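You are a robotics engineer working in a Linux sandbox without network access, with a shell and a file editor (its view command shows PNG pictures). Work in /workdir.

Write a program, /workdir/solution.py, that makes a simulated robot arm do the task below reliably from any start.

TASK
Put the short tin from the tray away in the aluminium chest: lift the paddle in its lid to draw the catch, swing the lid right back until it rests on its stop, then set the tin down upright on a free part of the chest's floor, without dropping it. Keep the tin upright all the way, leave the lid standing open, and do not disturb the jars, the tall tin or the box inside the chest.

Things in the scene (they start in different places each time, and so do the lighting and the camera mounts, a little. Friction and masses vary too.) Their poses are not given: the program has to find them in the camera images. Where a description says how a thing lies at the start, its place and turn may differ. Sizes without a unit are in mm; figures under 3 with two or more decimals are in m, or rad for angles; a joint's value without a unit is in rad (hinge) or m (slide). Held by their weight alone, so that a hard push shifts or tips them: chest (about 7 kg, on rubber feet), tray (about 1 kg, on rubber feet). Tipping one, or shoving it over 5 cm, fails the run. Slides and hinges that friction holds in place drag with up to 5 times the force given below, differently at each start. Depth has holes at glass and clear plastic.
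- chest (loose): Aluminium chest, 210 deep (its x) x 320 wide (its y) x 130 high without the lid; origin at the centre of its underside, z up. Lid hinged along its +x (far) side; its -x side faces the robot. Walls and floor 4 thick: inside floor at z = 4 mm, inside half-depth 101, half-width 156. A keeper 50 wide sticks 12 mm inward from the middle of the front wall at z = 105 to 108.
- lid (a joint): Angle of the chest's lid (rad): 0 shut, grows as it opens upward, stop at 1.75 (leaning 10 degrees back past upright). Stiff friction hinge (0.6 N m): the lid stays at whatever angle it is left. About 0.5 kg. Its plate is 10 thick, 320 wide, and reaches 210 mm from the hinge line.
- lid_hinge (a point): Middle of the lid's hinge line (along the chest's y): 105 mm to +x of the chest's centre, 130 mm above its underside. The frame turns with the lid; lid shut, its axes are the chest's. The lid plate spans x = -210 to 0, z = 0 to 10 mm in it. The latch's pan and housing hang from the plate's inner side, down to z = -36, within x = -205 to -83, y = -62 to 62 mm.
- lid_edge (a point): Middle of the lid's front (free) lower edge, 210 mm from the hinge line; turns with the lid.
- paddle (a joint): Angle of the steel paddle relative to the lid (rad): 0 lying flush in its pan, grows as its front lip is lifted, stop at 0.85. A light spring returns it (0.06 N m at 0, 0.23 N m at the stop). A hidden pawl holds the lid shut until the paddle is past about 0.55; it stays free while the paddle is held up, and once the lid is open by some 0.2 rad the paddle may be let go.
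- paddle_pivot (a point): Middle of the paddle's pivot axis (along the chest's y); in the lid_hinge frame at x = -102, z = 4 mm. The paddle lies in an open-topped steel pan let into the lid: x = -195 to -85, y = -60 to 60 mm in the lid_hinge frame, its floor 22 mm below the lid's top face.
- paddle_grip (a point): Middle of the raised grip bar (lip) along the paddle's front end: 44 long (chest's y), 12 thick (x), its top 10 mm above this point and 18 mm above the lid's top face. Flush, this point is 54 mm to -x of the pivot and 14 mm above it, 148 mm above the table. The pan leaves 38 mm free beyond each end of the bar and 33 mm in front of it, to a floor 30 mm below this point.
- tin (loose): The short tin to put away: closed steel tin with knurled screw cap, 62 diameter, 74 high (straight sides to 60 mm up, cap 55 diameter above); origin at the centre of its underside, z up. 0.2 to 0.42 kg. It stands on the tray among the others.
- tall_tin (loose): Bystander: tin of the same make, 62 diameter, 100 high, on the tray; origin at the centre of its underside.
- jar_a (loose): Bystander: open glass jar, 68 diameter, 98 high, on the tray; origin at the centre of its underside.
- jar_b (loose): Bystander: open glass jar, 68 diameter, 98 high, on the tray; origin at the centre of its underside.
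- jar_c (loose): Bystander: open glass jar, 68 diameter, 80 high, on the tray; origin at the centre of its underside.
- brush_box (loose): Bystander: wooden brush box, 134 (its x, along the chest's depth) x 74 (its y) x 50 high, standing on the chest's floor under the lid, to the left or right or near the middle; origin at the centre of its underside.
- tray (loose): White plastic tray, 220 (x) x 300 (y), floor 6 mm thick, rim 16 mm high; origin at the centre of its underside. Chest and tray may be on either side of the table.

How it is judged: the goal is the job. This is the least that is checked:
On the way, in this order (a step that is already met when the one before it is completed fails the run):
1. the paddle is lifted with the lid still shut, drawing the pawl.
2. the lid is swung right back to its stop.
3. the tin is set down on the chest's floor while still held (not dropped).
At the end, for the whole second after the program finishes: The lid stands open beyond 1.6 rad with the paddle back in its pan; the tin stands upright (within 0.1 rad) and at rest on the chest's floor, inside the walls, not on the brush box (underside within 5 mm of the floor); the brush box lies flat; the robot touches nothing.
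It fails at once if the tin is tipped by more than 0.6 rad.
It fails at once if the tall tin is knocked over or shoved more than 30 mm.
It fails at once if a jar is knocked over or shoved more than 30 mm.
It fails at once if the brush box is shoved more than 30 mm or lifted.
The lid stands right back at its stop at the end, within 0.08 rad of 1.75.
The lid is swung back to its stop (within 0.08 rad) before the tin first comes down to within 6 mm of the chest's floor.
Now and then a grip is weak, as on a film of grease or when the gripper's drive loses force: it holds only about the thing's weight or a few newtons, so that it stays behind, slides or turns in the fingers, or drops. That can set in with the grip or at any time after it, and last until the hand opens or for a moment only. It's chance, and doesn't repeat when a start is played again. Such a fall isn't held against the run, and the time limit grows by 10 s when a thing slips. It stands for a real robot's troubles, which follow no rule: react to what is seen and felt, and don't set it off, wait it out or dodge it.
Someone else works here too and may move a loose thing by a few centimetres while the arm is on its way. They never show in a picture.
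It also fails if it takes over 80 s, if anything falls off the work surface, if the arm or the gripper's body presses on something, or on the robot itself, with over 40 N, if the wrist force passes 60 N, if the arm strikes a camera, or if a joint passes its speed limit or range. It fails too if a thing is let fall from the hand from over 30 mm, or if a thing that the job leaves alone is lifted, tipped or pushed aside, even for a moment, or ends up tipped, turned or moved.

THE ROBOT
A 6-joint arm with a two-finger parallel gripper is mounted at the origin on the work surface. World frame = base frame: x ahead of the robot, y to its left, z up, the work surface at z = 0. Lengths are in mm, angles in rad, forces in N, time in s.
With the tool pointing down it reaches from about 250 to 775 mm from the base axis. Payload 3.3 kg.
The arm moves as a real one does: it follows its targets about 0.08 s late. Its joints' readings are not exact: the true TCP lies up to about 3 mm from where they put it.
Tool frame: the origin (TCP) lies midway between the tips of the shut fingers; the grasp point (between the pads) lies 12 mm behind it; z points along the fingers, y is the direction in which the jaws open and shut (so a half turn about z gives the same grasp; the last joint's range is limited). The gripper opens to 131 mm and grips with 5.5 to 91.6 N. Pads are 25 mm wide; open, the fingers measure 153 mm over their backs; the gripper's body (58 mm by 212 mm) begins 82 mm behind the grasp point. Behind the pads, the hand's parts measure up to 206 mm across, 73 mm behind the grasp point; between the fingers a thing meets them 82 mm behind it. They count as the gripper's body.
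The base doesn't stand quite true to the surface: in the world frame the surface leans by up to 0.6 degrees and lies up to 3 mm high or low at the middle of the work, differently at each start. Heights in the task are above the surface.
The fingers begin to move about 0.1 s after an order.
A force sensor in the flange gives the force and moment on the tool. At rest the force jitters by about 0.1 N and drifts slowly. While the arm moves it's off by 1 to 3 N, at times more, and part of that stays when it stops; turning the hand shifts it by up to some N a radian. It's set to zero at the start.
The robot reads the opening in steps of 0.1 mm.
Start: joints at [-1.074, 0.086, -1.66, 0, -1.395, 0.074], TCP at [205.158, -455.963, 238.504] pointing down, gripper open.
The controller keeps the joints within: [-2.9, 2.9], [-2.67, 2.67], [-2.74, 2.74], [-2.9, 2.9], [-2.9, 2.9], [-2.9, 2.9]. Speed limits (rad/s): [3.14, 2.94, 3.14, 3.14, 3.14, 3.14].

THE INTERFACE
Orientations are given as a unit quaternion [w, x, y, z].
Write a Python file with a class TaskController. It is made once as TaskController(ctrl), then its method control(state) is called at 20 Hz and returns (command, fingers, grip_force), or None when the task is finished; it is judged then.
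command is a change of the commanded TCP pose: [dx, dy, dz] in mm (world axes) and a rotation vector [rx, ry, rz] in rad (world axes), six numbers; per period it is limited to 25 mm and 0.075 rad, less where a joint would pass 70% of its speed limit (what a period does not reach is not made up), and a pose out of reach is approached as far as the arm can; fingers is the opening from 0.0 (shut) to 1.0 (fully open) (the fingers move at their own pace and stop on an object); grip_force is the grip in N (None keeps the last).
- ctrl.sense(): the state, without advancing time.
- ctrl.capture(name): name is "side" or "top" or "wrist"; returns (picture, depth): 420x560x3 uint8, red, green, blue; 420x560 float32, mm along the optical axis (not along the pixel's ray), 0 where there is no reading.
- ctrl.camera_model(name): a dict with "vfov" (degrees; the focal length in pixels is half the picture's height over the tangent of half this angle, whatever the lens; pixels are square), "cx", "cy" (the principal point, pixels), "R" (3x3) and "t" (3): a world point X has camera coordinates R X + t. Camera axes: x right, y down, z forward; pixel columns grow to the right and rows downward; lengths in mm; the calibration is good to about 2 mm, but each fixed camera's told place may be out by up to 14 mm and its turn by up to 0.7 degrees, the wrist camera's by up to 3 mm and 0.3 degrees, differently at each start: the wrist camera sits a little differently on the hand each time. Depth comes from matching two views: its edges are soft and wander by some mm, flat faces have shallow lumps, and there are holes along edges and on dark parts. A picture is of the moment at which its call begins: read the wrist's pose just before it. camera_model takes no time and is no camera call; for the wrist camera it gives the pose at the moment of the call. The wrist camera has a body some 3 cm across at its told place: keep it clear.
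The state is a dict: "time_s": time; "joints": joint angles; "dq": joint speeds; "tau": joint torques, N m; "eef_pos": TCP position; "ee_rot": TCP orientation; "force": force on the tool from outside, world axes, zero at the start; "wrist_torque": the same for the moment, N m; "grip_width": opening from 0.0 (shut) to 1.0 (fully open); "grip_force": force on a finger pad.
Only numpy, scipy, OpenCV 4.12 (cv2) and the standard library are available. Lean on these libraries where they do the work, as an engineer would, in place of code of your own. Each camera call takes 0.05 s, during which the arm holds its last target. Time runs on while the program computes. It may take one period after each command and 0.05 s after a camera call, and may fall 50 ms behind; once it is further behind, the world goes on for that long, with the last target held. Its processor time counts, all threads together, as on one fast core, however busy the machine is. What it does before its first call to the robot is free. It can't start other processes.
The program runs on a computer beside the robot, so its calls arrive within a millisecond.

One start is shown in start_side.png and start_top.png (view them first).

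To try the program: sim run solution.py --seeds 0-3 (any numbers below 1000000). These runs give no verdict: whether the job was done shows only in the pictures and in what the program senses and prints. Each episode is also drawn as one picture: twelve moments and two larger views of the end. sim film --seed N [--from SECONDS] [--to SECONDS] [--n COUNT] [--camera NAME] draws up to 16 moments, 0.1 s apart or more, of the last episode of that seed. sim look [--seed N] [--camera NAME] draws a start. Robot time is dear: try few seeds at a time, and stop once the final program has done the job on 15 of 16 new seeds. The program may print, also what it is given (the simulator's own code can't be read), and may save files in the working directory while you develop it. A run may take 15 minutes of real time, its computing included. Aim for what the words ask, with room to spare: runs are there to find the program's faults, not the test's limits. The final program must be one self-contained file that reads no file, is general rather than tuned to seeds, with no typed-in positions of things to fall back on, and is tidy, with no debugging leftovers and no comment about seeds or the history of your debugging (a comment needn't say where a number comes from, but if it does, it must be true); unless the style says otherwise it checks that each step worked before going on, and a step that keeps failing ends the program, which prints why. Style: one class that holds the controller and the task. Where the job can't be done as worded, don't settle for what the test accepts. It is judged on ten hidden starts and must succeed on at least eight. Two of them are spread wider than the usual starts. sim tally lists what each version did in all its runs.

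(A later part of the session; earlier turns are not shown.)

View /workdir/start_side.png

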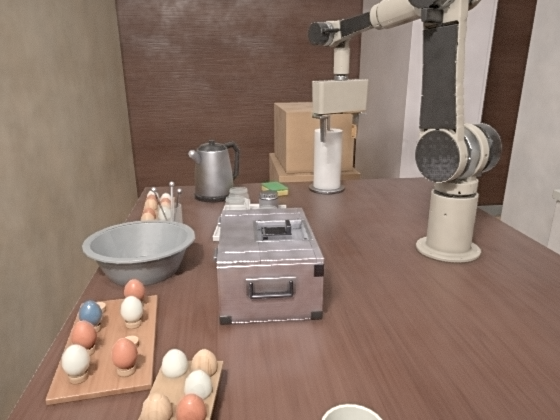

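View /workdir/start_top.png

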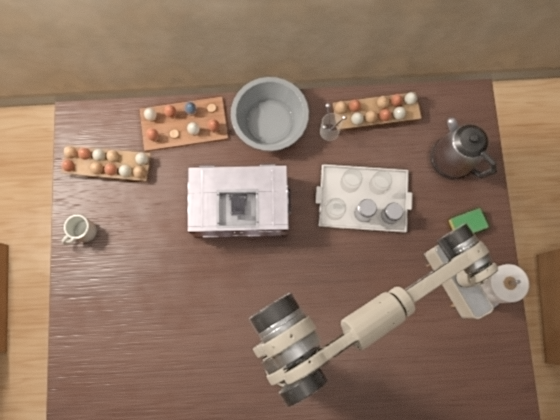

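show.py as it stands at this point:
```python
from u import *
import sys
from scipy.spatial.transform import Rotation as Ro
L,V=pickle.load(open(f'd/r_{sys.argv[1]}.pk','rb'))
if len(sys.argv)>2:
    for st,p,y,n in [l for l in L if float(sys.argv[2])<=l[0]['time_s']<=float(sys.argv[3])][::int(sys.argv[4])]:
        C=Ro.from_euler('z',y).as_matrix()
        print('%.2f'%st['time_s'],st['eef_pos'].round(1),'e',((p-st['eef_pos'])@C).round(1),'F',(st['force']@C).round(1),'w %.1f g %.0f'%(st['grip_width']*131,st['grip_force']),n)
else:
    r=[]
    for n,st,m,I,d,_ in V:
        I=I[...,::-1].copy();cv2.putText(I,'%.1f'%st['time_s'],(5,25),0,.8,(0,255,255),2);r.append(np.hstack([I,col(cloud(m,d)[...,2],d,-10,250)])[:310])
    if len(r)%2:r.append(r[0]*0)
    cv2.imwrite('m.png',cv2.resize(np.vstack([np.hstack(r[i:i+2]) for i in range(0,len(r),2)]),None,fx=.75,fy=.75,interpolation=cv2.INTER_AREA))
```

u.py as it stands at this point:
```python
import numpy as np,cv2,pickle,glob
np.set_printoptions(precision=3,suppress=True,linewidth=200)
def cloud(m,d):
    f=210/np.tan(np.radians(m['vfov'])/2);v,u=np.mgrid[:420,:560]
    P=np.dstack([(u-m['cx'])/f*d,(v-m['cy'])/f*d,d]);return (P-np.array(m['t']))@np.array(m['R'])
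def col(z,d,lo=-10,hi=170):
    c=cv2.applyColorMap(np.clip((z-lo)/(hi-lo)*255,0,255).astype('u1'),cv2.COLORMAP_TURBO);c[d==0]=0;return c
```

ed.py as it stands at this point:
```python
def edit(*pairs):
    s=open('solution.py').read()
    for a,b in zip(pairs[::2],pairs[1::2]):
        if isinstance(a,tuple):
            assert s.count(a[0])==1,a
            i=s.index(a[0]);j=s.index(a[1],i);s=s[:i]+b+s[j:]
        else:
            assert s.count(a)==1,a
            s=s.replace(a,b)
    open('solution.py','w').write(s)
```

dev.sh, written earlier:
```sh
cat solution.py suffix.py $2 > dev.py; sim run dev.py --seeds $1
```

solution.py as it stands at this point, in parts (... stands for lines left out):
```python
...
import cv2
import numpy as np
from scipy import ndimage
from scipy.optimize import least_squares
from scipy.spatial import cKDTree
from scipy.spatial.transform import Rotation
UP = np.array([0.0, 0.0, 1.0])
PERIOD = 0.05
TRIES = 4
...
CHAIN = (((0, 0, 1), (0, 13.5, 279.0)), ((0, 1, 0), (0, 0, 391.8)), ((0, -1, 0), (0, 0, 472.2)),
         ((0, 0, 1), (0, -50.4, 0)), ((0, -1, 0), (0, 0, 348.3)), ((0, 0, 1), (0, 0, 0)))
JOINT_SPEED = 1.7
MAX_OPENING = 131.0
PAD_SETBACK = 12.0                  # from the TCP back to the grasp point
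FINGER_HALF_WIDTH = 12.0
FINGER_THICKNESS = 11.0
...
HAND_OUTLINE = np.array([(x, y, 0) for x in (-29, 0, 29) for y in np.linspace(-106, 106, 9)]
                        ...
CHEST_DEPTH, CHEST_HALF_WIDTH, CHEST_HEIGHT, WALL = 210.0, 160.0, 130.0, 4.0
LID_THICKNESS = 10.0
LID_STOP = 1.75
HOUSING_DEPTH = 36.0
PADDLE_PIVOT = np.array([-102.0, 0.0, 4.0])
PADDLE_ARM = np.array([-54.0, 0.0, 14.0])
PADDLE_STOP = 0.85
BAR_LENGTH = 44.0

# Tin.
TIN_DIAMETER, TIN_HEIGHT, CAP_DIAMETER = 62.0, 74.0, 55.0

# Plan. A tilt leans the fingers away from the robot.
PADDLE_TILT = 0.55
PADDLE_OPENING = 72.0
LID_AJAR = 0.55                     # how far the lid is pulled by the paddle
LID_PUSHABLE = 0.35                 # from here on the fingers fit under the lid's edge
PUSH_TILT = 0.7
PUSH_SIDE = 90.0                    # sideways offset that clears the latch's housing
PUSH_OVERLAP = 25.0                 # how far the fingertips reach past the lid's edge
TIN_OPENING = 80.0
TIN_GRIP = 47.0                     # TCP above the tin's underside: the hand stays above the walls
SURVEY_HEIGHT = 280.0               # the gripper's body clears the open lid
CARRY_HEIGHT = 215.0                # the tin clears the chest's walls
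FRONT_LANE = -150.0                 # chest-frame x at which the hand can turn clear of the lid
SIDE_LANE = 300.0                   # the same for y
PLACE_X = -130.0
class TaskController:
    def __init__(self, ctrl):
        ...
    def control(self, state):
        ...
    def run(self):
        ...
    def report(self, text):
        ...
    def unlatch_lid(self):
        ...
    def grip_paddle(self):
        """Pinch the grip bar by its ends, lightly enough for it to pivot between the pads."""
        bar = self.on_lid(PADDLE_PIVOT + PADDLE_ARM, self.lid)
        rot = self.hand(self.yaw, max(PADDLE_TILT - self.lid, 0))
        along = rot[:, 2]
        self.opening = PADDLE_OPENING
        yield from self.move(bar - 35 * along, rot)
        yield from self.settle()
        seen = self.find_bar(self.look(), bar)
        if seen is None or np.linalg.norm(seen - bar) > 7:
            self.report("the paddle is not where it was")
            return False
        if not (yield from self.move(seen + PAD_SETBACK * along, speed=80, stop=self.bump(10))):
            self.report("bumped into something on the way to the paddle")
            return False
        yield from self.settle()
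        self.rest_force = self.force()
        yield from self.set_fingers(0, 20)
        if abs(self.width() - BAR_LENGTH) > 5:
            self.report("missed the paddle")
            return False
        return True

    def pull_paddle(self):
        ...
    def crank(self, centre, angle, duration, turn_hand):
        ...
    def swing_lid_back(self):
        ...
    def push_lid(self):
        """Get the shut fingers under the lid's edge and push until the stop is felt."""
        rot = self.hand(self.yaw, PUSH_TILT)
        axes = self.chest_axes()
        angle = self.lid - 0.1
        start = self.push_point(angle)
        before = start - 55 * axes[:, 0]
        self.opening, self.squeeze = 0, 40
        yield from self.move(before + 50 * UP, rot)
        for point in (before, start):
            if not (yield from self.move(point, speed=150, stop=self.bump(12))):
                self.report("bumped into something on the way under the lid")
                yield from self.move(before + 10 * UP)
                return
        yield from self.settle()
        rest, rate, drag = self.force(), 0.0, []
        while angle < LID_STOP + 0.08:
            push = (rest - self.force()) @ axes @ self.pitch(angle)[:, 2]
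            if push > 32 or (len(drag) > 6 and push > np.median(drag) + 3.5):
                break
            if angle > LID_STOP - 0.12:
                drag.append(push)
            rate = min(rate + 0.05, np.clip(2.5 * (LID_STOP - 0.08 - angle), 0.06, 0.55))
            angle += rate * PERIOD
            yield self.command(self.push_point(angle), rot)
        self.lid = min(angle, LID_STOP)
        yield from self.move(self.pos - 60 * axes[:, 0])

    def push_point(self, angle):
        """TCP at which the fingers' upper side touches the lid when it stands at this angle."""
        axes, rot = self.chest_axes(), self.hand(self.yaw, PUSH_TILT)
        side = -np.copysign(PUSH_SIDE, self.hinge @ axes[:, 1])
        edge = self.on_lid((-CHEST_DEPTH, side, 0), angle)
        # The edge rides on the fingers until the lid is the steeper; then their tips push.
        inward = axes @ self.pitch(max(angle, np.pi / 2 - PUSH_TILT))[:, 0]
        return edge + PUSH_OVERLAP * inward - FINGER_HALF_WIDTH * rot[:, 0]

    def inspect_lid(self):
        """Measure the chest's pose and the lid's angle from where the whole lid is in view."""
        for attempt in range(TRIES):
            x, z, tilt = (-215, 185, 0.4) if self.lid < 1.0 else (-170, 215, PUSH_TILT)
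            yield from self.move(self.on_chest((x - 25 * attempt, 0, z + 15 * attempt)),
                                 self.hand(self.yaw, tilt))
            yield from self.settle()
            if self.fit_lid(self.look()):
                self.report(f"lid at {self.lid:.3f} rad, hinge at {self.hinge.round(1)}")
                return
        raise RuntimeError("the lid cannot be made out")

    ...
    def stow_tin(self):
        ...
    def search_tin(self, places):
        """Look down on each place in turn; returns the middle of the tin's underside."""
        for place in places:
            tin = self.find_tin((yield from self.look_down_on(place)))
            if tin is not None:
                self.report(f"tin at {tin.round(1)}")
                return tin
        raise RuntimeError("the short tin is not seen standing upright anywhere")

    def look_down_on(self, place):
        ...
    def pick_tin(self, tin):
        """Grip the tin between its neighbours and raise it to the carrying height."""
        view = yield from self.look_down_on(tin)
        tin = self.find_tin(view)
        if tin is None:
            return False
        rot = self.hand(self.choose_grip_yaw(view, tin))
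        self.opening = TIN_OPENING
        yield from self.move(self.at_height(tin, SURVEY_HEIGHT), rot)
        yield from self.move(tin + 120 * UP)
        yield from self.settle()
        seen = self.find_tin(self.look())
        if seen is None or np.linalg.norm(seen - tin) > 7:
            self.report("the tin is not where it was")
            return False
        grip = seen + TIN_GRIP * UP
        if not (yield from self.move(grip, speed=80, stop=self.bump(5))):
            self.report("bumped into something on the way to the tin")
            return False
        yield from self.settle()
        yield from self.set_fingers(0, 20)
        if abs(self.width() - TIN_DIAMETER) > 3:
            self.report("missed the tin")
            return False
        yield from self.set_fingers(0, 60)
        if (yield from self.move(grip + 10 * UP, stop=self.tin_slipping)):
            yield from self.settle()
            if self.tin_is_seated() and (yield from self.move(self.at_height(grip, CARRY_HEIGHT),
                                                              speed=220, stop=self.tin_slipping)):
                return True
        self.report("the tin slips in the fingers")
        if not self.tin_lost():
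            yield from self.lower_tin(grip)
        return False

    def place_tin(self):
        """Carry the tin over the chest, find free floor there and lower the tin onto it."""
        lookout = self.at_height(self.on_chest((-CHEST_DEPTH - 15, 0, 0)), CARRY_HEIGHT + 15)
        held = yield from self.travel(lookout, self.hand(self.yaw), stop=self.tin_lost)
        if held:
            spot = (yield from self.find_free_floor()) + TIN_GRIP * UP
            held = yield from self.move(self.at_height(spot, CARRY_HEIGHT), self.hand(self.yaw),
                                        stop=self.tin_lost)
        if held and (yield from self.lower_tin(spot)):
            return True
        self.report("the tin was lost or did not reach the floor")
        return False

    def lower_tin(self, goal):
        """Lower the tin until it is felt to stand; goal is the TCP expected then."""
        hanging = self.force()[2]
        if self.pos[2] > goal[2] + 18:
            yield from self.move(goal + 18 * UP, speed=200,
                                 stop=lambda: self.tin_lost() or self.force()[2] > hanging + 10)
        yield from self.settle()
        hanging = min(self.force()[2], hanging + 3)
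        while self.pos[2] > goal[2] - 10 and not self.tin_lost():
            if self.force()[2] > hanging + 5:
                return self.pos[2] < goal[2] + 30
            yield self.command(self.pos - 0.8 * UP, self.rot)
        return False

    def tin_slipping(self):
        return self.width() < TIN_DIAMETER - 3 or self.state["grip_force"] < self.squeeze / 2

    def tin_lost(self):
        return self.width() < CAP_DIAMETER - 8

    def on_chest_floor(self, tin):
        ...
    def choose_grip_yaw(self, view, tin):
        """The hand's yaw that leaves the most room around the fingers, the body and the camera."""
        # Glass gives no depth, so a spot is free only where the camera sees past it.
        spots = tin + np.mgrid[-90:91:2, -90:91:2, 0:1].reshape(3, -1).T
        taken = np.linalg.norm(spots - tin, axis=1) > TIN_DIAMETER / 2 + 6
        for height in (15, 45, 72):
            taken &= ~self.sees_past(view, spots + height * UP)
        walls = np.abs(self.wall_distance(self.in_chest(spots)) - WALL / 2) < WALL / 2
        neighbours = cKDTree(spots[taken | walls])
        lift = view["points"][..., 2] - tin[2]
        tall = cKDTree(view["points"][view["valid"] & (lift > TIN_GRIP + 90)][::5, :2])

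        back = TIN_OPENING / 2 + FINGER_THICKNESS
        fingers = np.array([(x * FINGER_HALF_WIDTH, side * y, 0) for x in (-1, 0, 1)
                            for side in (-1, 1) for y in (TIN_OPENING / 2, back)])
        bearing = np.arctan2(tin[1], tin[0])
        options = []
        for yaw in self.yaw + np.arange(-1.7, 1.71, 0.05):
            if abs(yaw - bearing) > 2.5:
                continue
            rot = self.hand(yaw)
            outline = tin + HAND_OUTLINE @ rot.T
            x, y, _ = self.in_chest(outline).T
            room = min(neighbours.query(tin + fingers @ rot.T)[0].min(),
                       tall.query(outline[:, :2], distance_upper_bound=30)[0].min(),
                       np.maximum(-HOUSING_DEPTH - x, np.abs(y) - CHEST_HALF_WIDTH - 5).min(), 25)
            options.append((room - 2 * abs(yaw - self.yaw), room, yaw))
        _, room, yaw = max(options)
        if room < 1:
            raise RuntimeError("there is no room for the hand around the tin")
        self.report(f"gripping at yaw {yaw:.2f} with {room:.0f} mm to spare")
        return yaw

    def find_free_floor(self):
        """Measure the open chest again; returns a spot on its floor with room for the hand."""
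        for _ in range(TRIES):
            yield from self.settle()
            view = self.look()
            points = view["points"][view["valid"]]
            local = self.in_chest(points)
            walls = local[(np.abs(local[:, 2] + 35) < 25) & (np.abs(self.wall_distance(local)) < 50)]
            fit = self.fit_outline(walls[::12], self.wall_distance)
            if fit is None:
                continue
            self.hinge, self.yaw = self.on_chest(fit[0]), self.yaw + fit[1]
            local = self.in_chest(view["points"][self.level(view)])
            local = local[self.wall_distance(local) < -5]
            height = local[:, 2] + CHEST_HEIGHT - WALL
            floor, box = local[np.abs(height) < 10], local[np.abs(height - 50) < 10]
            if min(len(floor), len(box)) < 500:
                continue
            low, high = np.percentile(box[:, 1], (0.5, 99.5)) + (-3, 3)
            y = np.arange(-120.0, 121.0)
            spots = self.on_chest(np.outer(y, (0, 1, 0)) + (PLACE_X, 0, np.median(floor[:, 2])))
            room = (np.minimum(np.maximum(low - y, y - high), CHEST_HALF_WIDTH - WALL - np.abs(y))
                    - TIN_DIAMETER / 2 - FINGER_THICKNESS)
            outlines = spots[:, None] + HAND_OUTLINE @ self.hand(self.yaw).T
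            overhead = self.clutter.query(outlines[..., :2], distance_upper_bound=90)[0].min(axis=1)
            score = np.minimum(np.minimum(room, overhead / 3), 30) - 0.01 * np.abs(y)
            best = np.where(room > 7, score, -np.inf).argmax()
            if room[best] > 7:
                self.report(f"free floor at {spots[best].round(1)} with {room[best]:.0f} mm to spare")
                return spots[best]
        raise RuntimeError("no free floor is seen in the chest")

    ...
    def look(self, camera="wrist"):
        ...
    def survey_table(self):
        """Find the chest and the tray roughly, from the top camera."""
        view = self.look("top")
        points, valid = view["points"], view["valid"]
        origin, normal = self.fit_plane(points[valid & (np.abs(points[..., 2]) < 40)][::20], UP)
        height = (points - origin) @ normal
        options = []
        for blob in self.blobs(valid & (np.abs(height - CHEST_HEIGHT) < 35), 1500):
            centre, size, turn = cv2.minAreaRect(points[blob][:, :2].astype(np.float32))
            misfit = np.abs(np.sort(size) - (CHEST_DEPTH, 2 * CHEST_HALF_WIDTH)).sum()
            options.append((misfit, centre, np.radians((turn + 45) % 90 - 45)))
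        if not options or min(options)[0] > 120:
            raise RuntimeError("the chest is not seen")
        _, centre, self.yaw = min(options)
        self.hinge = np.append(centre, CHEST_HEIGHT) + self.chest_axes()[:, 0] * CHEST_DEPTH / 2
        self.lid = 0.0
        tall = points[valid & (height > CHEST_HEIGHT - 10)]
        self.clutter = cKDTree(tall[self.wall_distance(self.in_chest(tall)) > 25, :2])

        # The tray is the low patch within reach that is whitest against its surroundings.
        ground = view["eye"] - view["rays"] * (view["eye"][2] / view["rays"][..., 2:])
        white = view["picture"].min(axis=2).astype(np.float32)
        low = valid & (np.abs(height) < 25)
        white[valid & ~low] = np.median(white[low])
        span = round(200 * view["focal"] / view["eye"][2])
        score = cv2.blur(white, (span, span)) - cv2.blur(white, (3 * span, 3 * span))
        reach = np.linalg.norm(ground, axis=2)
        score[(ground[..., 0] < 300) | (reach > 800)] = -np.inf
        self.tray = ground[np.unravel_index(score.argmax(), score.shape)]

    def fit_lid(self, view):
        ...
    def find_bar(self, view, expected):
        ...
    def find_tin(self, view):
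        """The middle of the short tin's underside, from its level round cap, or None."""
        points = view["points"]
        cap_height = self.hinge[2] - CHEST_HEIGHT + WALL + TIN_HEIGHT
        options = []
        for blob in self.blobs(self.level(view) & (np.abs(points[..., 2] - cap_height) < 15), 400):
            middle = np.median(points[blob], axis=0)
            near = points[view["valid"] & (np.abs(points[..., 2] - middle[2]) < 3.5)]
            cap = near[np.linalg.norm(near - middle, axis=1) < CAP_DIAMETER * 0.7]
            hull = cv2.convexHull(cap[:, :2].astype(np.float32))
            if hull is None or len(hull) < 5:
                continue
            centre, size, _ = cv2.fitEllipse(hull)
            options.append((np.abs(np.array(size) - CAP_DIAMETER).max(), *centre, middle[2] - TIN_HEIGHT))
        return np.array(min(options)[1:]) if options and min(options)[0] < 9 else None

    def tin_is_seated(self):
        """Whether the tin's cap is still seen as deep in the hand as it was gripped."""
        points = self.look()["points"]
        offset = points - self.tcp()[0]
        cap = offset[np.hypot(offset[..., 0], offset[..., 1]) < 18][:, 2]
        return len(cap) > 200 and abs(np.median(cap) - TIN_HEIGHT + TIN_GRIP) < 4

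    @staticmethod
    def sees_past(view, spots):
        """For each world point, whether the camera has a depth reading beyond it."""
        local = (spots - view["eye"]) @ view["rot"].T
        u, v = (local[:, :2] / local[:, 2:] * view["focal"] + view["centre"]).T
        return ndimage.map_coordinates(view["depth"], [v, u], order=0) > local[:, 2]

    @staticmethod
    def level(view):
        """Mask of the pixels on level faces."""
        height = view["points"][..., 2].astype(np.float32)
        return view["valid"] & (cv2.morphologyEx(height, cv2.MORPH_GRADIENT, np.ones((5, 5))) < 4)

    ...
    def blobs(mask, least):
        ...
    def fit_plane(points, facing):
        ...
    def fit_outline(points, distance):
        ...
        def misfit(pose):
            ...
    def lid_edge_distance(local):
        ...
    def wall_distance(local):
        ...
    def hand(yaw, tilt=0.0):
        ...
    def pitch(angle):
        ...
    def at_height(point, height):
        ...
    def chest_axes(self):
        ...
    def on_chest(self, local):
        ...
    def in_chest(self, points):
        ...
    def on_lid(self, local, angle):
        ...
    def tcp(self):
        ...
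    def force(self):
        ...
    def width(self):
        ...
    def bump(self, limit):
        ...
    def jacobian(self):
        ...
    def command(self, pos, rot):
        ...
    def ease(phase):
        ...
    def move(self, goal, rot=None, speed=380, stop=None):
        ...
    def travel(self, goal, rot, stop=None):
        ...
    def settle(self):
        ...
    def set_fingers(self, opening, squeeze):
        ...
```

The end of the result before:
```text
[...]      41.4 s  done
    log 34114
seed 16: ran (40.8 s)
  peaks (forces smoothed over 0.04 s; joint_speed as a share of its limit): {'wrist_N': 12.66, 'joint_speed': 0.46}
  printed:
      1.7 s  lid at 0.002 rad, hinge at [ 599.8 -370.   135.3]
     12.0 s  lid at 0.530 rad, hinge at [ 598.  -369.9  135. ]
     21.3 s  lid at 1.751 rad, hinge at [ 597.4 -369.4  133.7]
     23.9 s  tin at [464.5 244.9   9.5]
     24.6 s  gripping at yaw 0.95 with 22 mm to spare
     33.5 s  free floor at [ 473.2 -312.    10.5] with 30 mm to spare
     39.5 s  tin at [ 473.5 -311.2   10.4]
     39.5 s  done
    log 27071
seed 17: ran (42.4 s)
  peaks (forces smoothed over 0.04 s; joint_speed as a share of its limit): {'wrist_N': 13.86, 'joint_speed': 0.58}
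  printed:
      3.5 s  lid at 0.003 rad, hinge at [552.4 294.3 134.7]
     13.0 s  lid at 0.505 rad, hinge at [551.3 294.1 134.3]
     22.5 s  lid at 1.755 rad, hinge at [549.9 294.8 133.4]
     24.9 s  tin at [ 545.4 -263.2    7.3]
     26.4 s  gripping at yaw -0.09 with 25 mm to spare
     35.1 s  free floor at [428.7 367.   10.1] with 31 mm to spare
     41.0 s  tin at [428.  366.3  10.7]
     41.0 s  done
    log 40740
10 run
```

```bash
cd /workdir; python3 show.py 8048 26.6 29.6 2; cat > stats.py <<'E'
from u import *
import itertools,sys
for f in sorted(glob.glob('d/r_*')):
    L,V=pickle.load(open(f,'rb'));o={}
    for st,p,y,n in L:
        k=n.split('/')[0]+('/low' if 'lower' in n else '');o[k]=max(o.get(k,0),np.linalg.norm(st['force']))
    q=np.array([l[0]['joints'] for l in L])
    print(f[4:-3],' '.join('%s %.0f'%(k[:5]+k[-4:],v) for k,v in o.items()),abs(q).max(0)[[2,5]].round(1))
E
python3 stats.py; cat > ends.py <<'E'
import cv2,numpy as np,glob,sys,os
I=[]
for s in range(int(sys.argv[1]),int(sys.argv[2])+1):
    a=cv2.imread(max(glob.glob(f'pics/film_*_{s}.png'),key=os.path.getmtime))[675:]
    a=np.hstack([cv2.resize(a[:300,:600],(480,240)),a[60:300,720:1120]]);cv2.putText(a,str(s),(5,230),0,.8,(0,255,255),2);I.append(a)
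if len(I)%2:I.append(I[0]*0)
cv2.imwrite('e.png',np.vstack([np.hstack(I[i:i+2]) for i in range(0,len(I),2)]))
E
python3 ends.py 8 17
```

View /workdir/e.png

```text
26.60 [385.3 219.8  62.9] e [-0.   1.  -6.1] F [1.2 1.1 0.1] w 80.0 g 0 pick_tin/move
26.70 [385.4 219.8  57.8] e [-0.1  1.  -4.2] F [ 0.5 -0.2 -0.5] w 80.0 g 0 pick_tin/move
26.80 [385.4 219.8  54.3] e [-0.1  1.  -1.9] F [-0.1 -0.1 -0.4] w 80.0 g 0 pick_tin/move
26.90 [385.4 219.9  52.8] e [-0.1  1.  -0.3] F [-0.3 -0.1  0.1] w 80.0 g 0 pick_tin/settle
27.00 [385.5 220.   52.7] e [-0.1  0.9 -0.3] F [-0.4 -0.   0.4] w 80.0 g 0 pick_tin/settle
27.10 [385.3 220.2  52.7] e [-0.1  0.7 -0.3] F [-0.1 -0.2  0.1] w 80.0 g 0 pick_tin/set_fingers
27.20 [385.2 220.4  52.7] e [ 0.   0.5 -0.2] F [-0.1 -0.4 -0.1] w 80.0 g 0 pick_tin/set_fingers
27.30 [385.1 220.5  52.7] e [ 0.1  0.4 -0.2] F [ 0.3 -0.  -0. ] w 65.6 g 0 pick_tin/set_fingers
27.40 [385.2 220.5  52.7] e [ 0.   0.3 -0.2] F [ 0.3 -0.7  0.9] w 61.4 g 20 pick_tin/set_fingers
27.50 [385.2 220.5  52.7] e [ 0.   0.3 -0.2] F [ 0.  -0.8  1.5] w 60.9 g 60 pick_tin/set_fingers
27.60 [385.2 220.5  52.7] e [ 0.   0.3 -0.2] F [ 0.6 -0.  -0.1] w 61.5 g 17 pick_tin/set_fingers
27.70 [385.2 220.6  52.7] e [ 0.   0.3 -0.3] F [ 0.5 -0.4  0.1] w 61.5 g 16 pick_tin/set_fingers
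27.80 [385.2 220.6  52.7] e [-0.   0.3 -0.3] F [0.6 0.1 0.1] w 61.5 g 16 pick_tin/lower_tin/settle
27.90 [385.2 220.6  52.7] e [-0.   0.3 -0.3] F [0.6 0.1 0.1] w 61.5 g 16 pick_tin/lower_tin/settle
28.00 [385.2 220.6  52.7] e [-0.   0.3 -1.9] F [ 0.7 -0.1 -0. ] w 61.5 g 16 pick_tin/lower_tin
28.10 [385.6 220.8  52.5] e [-0.4  0.1 -3.2] F [-0.6 -0.9  2. ] w 61.5 g 16 pick_tin/lower_tin
28.20 [385.8 220.9  51.1] e [-0.6  0.  -3.4] F [-0.1  0.2  1.5] w 61.5 g 16 pick_tin/lower_tin
28.30 [385.7 220.9  49.1] e [-0.6  0.  -3. ] F [ 0.4 -0.   1.6] w 61.5 g 16 pick_tin/lower_tin
28.40 [385.6 221.   47.2] e [-0.5 -0.1 -2.7] F [0.  0.5 1.7] w 61.5 g 16 pick_tin/lower_tin
28.50 [385.6 221.   45.4] e [-0.4 -0.1 -2.6] F [1.2 0.8 1.5] w 61.7 g 16 pick_tin/lower_tin
28.60 [385.5 221.   43.8] e [-0.4 -0.1 -1.7] F [1.  0.9 1.9] w 61.7 g 16 set_fingers
28.70 [385.5 221.   43.3] e [-0.3 -0.1 -1.3] F [-2.8  1.9 27.3] w 61.5 g 20 set_fingers
28.80 [385.  220.6  42.4] e [ 0.2  0.2 -0.4] F [-0.2 -0.5 -0.6] w 72.5 g 0 set_fingers
28.90 [384.7 220.5  42.1] e [ 0.5  0.3 -0. ] F [0.4 0.  0.5] w 75.2 g 0 set_fingers
29.00 [384.7 220.5  42.1] e [ 0.5  0.3 -0. ] F [ 0.3 -0.1 -0. ] w 75.6 g 0 set_fingers
29.10 [384.7 220.5  42.1] e [0.5 0.3 5.6] F [ 0.4 -0.2  0.2] w 75.6 g 0 move
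29.20 [383.9 219.9  42.9] e [ 1.4  0.7 20.3] F [ 1.5 -0.1 -1.1] w 75.6 g 0 move
29.30 [380.7 217.7  53.6] e [ 5.   2.2 32.6] F [-0.  -1.1 -2.6] w 75.6 g 0 move
29.40 [381.6 218.3  75.7] e [ 3.9  1.8 38.8] F [ 1.   0.3 -1.8] w 75.6 g 0 move
29.50 [382.5 218.9 103.9] e [ 3.   1.4 42.3] F [-0.   0.1 -0.5] w 75.6 g 0 move
29.60 [383.  219.2 135.5] e [ 2.4  1.2 43.3] F [-0.2 -0.6  0.4] w 75.6 g 0 move
13875 inspe_lid 4 grip_ddle 6 pull_ddle 16 set_fgers 16 movemove 5 push__lid 19 searc_tin 4 pick__tin 44 pick_/low 4 place_tin 7 place/low 5  1 [2.4 0.8]
15001 inspe_lid 7 grip_ddle 5 pull_ddle 15 set_fgers 18 movemove 6 push__lid 18 searc_tin 7 pick__tin 6 place_tin 7 place/low 7  5 [2.7 1.1]
17864 inspe_lid 5 grip_ddle 12 pull_ddle 17 set_fgers 18 movemove 4 push__lid 17 searc_tin 4 pick__tin 5 place_tin 5 place/low 4  1 [2.6 1.1]
20592 inspe_lid 5 grip_ddle 9 pull_ddle 17 set_fgers 16 movemove 5 push__lid 15 searc_tin 6 pick__tin 7 place_tin 7 place/low 6  2 [2.6 1. ]
21024 inspe_lid 3 grip_ddle 6 pull_ddle 14 set_fgers 16 movemove 3 push__lid 15 searc_tin 4 pick__tin 6 place_tin 5 place/low 5  1 [2.5 1.1]
27071 inspe_lid 5 grip_ddle 6 pull_ddle 12 set_fgers 13 movemove 5 push__lid 14 searc_tin 5 pick__tin 7 place_tin 8 place/low 7  2 [2.3 1.2]
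27585 inspe_lid 6 grip_ddle 5 pull_ddle 13 set_fgers 14 movemove 3 push__lid 13 searc_tin 4 pick__tin 6 place_tin 7 place/low 6  2 [2.5 1.6]
2793 inspe_lid 4 grip_ddle 11 pull_ddle 16 set_fgers 26 movemove 3 push__lid 15 searc_tin 4 pick__tin 5 place_tin 5 place/low 5  1 [2.6 1.7]
33235 inspe_lid 4 grip_ddle 14 pull_ddle 16 set_fgers 22 movemove 4 push__lid 14 searc_tin 4 pick__tin 5 place_tin 5 place/low 5  3 [2.3 1.5]
34035 inspe_lid 4 grip_ddle 9 pull_ddle 18 set_fgers 17 movemove 4 push__lid 15 searc_tin 4 pick__tin 4 place_tin 5 place/low 4  1 [2.4 1.7]
34114 inspe_lid 4 grip_ddle 12 pull_ddle 17 set_fgers 21 movemove 4 push__lid 17 searc_tin 4 pick__tin 7 place_tin 5 place/low 4  1 [2.5 1.8]
36437 inspe_lid 4 grip_ddle 12 pull_ddle 16 set_fgers 16 movemove 3 push__lid 15 searc_tin 4 pick__tin 6 place_tin 6 place/low 5  1 [2.5 1.5]
40740 inspe_lid 4 grip_ddle 3 pull_ddle 15 set_fgers 14 movemove 3 push__lid 13 searc_tin 4 pick__tin 5 place_tin 5 place/low 5  2 [2.5 1.8]
50470 inspe_lid 6 grip_ddle 13 pull_ddle 13 set_fgers 14 movemove 7 push__lid 16 searc_tin 7 pick__tin 7 place_tin 8 place/low 6  4 [2.3 1.3]
6008 inspe_lid 4 grip_ddle 6 pull_ddle 19 set_fgers 21 movemove 3 push__lid 16 searc_tin 3 pick__tin 5 place_tin 5 place/low 4  1 [2.5 1.8]
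7266 inspe_lid 5 grip_ddle 11 pull_ddle 16 set_fgers 16 movemove 5 push__lid 23 searc_tin 5 pick__tin 7 place_tin 7 place/low 6  3 [2.6 1.3]
8048 inspe_lid 4 grip_ddle 3 pull_ddle 15 set_fgers 28 movemove 3 push__lid 13 searc_tin 3 pick__tin 5 pick_/low 2 place_tin 5 place/low 4  1 [2.2 1.4]
```

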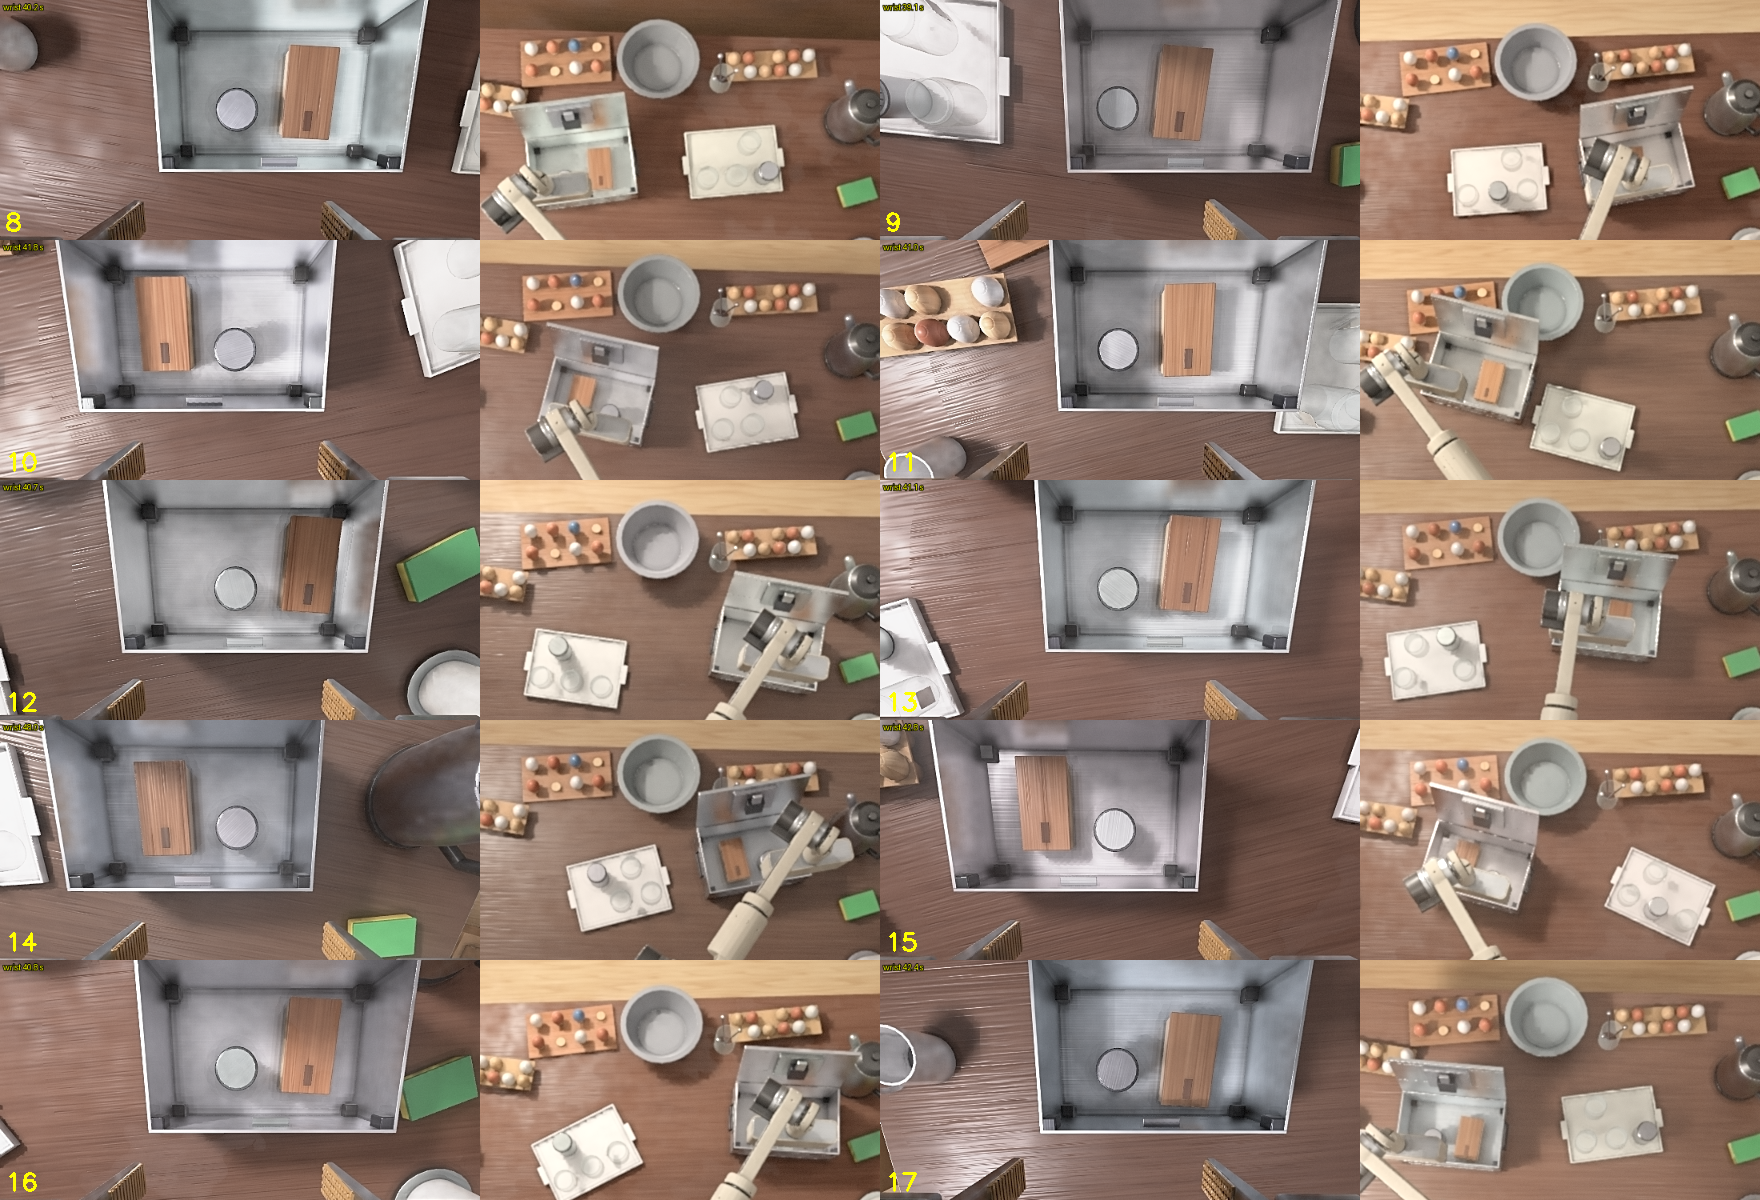

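```bash
cd /workdir; python3 - <<'E'
from ed import edit
edit('PUSH_TILT = 0.7','PUSH_TILT = 0.5','PUSH_OVERLAP = 25.0','PUSH_OVERLAP = 30.0',
('        before = start - 55','        yield from self.settle()'),
'''        before = start - 65 * rot[:, 2]
        self.opening, self.squeeze = 0, 40
        yield from self.move(before, rot)
        if not (yield from self.move(start, speed=100, stop=self.bump(10))):
            self.report("bumped into something on the way under the lid")
            yield from self.move(before)
            return
''',
'''        side = -np.copysign(PUSH_SIDE, self.hinge @ axes[:, 1])
''','''        # Push on the side nearer the robot, unless that would bring the wrist over the base.
        lateral = self.hinge @ axes[:, 1]
        side = np.copysign(PUSH_SIDE, lateral if abs(lateral) < 200 else -lateral)
''',
('        for attempt in range(TRIES):\n            x, z','        raise RuntimeError("the lid cannot'),
'''        for attempt in range(TRIES):
            raised = self.lid > 1.0
            x, z, tilt = (-150, 215, 0.65) if raised else (-215, 185, 0.4)
            yield from self.move(self.on_chest((x - 20 * attempt, 0, z + 10 * attempt)),
                                 self.hand(self.yaw, tilt))
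            yield from self.settle()
            if self.fit_lid(self.look()) and raised == (self.lid > 1.0):
                self.report(f"lid at {self.lid:.3f} rad, hinge at {self.hinge.round()}")
                return
''',
'tin.round(1)','tin.round()','spots[best].round(1)','spots[best].round()',
'''        seen = self.find_tin(self.look())
        if seen is None or np.linalg.norm(seen - tin) > 7:
            self.report("the tin is not where it was")
''','''        view = self.look()
        seen = self.find_tin(view)
        if (seen is None or np.linalg.norm(seen - tin) > 7
                or self.finger_room(self.find_neighbours(view, seen), seen, rot) < 2):
            self.report("the tin or a neighbour is not where it was")
''',
'''        yield from self.settle()
        yield from self.set_fingers(0, 20)
''','''        yield from self.settle()
        if not self.tin_is_seated():
            self.report("the tin is not between the fingers")
            return False
        yield from self.set_fingers(0, 20)
''',
'self.lower_tin(grip)','self.lower_tin(grip, overtravel=0)','self.lower_tin(spot)','self.lower_tin(spot, overtravel=8)',
'def lower_tin(self, goal):','def lower_tin(self, goal, overtravel):',
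('        hanging = min(','    def tin_slipping'),
'''        hanging = min(self.force()[2], hanging + 3)
        while (self.pos[2] > goal[2] - overtravel and self.force()[2] < hanging + 3.5
               and not self.tin_lost()):
            yield self.command(self.pos - 0.7 * UP, self.rot)
        return not self.tin_lost() and self.pos[2] < goal[2] + 30

''',
'Lower the tin until it is felt to stand; goal is the TCP expected then.','Lower the tin until it stands, as expected with the TCP at goal; False if lost or blocked.',
('        # Glass gives no depth','        lift = '),'        neighbours = self.find_neighbours(view, tin)\n',
('\n        back = TIN_OPENING','        bearing ='),'',
'neighbours.query(tin + fingers @ rot.T)[0].min()','self.finger_room(neighbours, tin, rot)',
'if room < 1:','if room < 2:',
'    def find_free_floor(self):','''    @staticmethod
    def finger_room(neighbours, tin, rot):
        """The least distance from the fingers, open around the tin, to its neighbours."""
        fingers = np.array([(x * FINGER_HALF_WIDTH, side * (TIN_OPENING / 2 + y), 0)
                            for x in (-1, 0, 1) for side in (-1, 1) for y in (0, FINGER_THICKNESS)])
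        return neighbours.query(tin + fingers @ rot.T)[0].min()

    def find_free_floor(self):''',
('        options = []\n        for blob in self.blobs(self.level','            middle = np.median'),
'''        lift = points[..., 2] - cap_height
        plausible = (np.abs(lift) < 15) | (np.abs(lift - BOX_HEIGHT) < 6)
        options = []
        for blob in self.blobs(self.level(view) & plausible, 400):
''',
'np.abs(height - 50)','np.abs(height - BOX_HEIGHT)','BAR_LENGTH = 44.0\n','BAR_LENGTH = 44.0\nBOX_HEIGHT = 50.0\n',
('    def tin_is_seated','    @staticmethod'),
'''    def find_neighbours(self, view, tin):
        """A search tree of the spots around the tin at which something stands."""
        # Glass gives no depth, so a spot is free only where the camera sees past it.
        spots = tin + np.mgrid[-90:91:2, -90:91:2, 0:1].reshape(3, -1).T
        taken = np.linalg.norm(spots - tin, axis=1) > TIN_DIAMETER / 2 + 6
        for height in (15, 45, 72):
            taken &= ~self.sees_past(view, spots + height * UP)
        walls = np.abs(self.wall_distance(self.in_chest(spots)) - WALL / 2) < WALL / 2
        tops = view["points"][self.level(view)][::2] - tin
        reach = np.hypot(tops[:, 0], tops[:, 1])
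        tops = tops[(tops[:, 2] > TIN_GRIP - 8) & (reach > TIN_DIAMETER / 2 + 3) & (reach < 90)]
        return cKDTree(np.vstack([spots[taken | walls], tin + tops * (1, 1, 0)]))

    def tin_is_seated(self):
        """Whether the tin's cap is seen centred in the hand, at the depth of the planned grip."""
        offset = self.look()["points"] - self.tcp()[0] - (TIN_HEIGHT - TIN_GRIP) * UP
        cap = offset[np.hypot(offset[..., 0], offset[..., 1]) < CAP_DIAMETER / 2 - 5]
        return len(cap) > 200 and np.mean(np.abs(cap[:, 2]) < 5) > 0.85

''',
'cap = offset[np.hypot(offset[..., 0], offset[..., 1]) < CAP_DIAMETER / 2 - 5]',
'cap = offset[np.hypot(offset[..., 0], offset[..., 1]) < CAP_DIAMETER / 2]\n        cap = cap[np.abs(cap[:, 2]) < 5]',
'return len(cap) > 200 and np.mean(np.abs(cap[:, 2]) < 5) > 0.85','return len(cap) > 4000 and np.linalg.norm(cap[:, :2].mean(axis=0)) < 6')
E
cat > replay.py <<'E'
from u import *
import solution as S
class C:
    def sense(s):return s.v[1]
    def camera_model(s,n):return s.v[2]
    def capture(s,n):return s.v[3],s.v[4]
for f in sorted(glob.glob('d/r_*')):
    L,V=pickle.load(open(f,'rb'));c=C();c.v=V[0];T=S.TaskController(c);T.survey_table();print(f[4:-3],T.tray.round(),round(V[2][5][1],2),end=' ')
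    for v in V[1:]:
        c.v=v;T.hinge,T.yaw,T.lid=v[5];z=v[1]['eef_pos'][2]
        if T.lid>1.5 and 110<z<140:
            w=T.look();t=T.find_tin(w);print('room %.0f'%T.finger_room(T.find_neighbours(w,t),t,T.tcp()[1]),(t+[0,0,120]-T.tcp()[0]).round(1),end=' ')
        if z<80:
            o=T.look()['points']-T.tcp()[0]-27*S.UP;k=o[np.hypot(o[...,0],o[...,1])<27.5];k=k[abs(k[:,2])<5];print('seat',len(k),k.mean(0).round(1),end='')
    print()
E
python3 replay.py
cat > inj.py <<'E'

_B2=TaskController
class TaskController(_B2):
    n=0;m=0;k=0
    def crank(s,centre,angle,duration,turn_hand):
        if turn_hand and s.n==0:
            s.n=1
            yield from _B2.crank(s,centre,0.08 if s.hinge[1]<0 else 0.16,0.8,True)
            return False
        return (yield from _B2.crank(s,centre,angle,duration,turn_hand))
    def place_tin(s):
        if s.k==0: s.k=1; s.hinge=s.hinge+[-25,30,0]; s.yaw+=.08
        return (yield from _B2.place_tin(s))
    def lower_tin(s,goal,overtravel):
        if overtravel and s.m==0:
            s.m=1
            yield from s.move(goal+25*UP,speed=200); yield from s.settle()
            yield from s.set_fingers(70,20); yield from s.move(goal+45*UP); yield from s.set_fingers(0,60)
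        return (yield from _B2.lower_tin(s,goal,overtravel))
E
sh dev.sh 8-9 inj.py; python3 stats.py | egrep '^(15001|33235)'
```

```text
13875 [534. 233.   0.] 0.04 room 17 [ 1.6 -0.7  0.1] seat 99 [-12.9   7.8  -0.1]room 17 [ 1.5 -0.3  0.5] seat 6120 [ 3.6  3.1 -1.2]
15001 [ 508. -212.    0.] 0.15 room 18 [ 0.6  1.2 -0.4] seat 6234 [ 4.2 -1.3 -0.2]
17864 [418. 283.   0.] -0.16 room 19 [0.8 1.  0.4] seat 6009 [ 4.7 -0.6 -1.1]
20592 [587. 290.   0.] -0.14 room 17 [ 0.5 -0.8  0.1] seat 5292 [ 5.4 -4.9 -1. ]
21024 [426. 354.   0.] -0.19 room 18 [1.3 0.6 0.4] seat 6046 [ 4.5 -2.9 -0.1]
27071 [430. 205.   0.] -0.1 room 19 [ 1.8 -2.5  0.5] seat 6495 [ 2.1  3.  -0.2]
27585 [ 537. -272.    0.] -0.24 room 17 [ 1.2 -1.6  0.4] seat 5552 [ 2.6 -6.  -1.2]
2793 [ 447. -236.    0.] -0.2 room 17 [ 1.4  0.3 -0.2] seat 6084 [ 4.2 -2.3 -0.1]
33235 [474. 105.   0.] 0.15 room 18 [-0.5  0.7  0.2] seat 6088 [ 3.3 -3.2 -0.1]
34035 [406. -63.   0.] -0.28 room 16 [1.5 4.4 0. ] seat 6359 [ 0.5 -4.1 -0.2]
34114 [ 476. -307.    0.] -0.26 room 14 [-0.3 -1.5  0.4] seat 5900 [ 5.3 -0.2  0.2]
36437 [450. 435.   0.] -0.14 room 17 [-0.2  1.6  0.4] seat 6164 [ 2.9 -3.4 -0.3]
40740 [ 467. -132.    0.] -0.08 room 18 [-0.   0.6 -0.7] seat 5890 [ 5.8 -0.5 -0.2]
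50470 [496. 221.   0.] 0.24 room 16 [0.5 0.5 0.4] seat 6205 [ 3.8  1.5 -0.8]
6008 [570. -87.   0.] -0.24 room 19 [0.6 1.  0.5] seat 6424 [ 3.  -2.  -0.8]
7266 [ 475. -220.    0.] -0.08 room 18 [0.8 1.4 0.8] seat 6232 [-0.5 -4.  -1.1]
8048 [474.  93.   0.] 0.19 room 18 [1.1 1.9 0.7] room 20 [0.4 1.5 0.5] seat 6413 [ 3.1 -2.7 -0. ]
seed 8: ran (63.1 s, 0.05 s of it while the program computed)
  peaks (forces smoothed over 0.04 s; joint_speed as a share of its limit): {'wrist_N': 14.99, 'joint_speed': 0.5}
  printed:
      3.0 s  lid at 0.009 rad, hinge at [563. 260. 127.]
      8.3 s  the paddle slipped or jammed
     11.6 s  lid at 0.135 rad, hinge at [562. 260. 127.]
     21.1 s  lid at 0.503 rad, hinge at [561. 259. 127.]
     30.2 s  lid at 1.760 rad, hinge at [560. 261. 126.]
     32.5 s  tin at [ 540. -177.    7.]
     33.3 s  gripping at yaw -0.35 with 25 mm to spare
     41.5 s  free floor at [425. 298.   4.] with 30 mm to spare
     45.5 s  the tin was lost or did not reach the floor
     48.0 s  tin at [429. 295.   5.]
     48.5 s  gripping at yaw -0.40 with 9 mm to spare
     55.6 s  free floor at [424. 298.   4.] with 31 mm to spare
     61.7 s  tin at [424. 298.   5.]
     61.7 s  done
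    log 15001
seed 9: ran (61.56 s, 0.06 s of it while the program computed)
  peaks (forces smoothed over 0.04 s; joint_speed as a share of its limit): {'wrist_N': 14.85, 'joint_speed': 0.53}
  printed:
      1.9 s  lid at 0.003 rad, hinge at [ 581. -269.  131.]
      7.2 s  the paddle slipped or jammed
     10.3 s  lid at 0.066 rad, hinge at [ 580. -269.  131.]
     19.9 s  lid at 0.536 rad, hinge at [ 579. -269.  131.]
     28.6 s  lid at 1.757 rad, hinge at [ 578. -269.  130.]
     30.4 s  tin at [497. 207.   6.]
     31.4 s  gripping at yaw -0.50 with 25 mm to spare
     40.1 s  free floor at [ 436. -194.    5.] with 18 mm to spare
     43.9 s  the tin was lost or did not reach the floor
     46.4 s  tin at [ 433. -205.    5.]
     47.0 s  gripping at yaw 0.84 with 8 mm to spare
     54.0 s  free floor at [ 436. -194.    5.] with 18 mm to spare
     60.1 s  tin at [ 437. -194.    5.]
     60.1 s  done
    log 33235
seed 8 drawn, picture: /workdir/pics/film_24_8.png
seed 9 drawn, picture: /workdir/pics/film_24_9.png
2 run
15001 inspe_lid 7 grip_ddle 5 pull_ddle 15 set_fgers 15 movemove 7 push__lid 13 searc_tin 8 pick__tin 7 place_tin 7 place/low 7  5 [2.4 1.2]
33235 inspe_lid 4 grip_ddle 15 pull_ddle 15 set_fgers 17 movemove 5 push__lid 14 searc_tin 5 pick__tin 6 place_tin 7 place/low 5  3 [2.2 1.3]
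```

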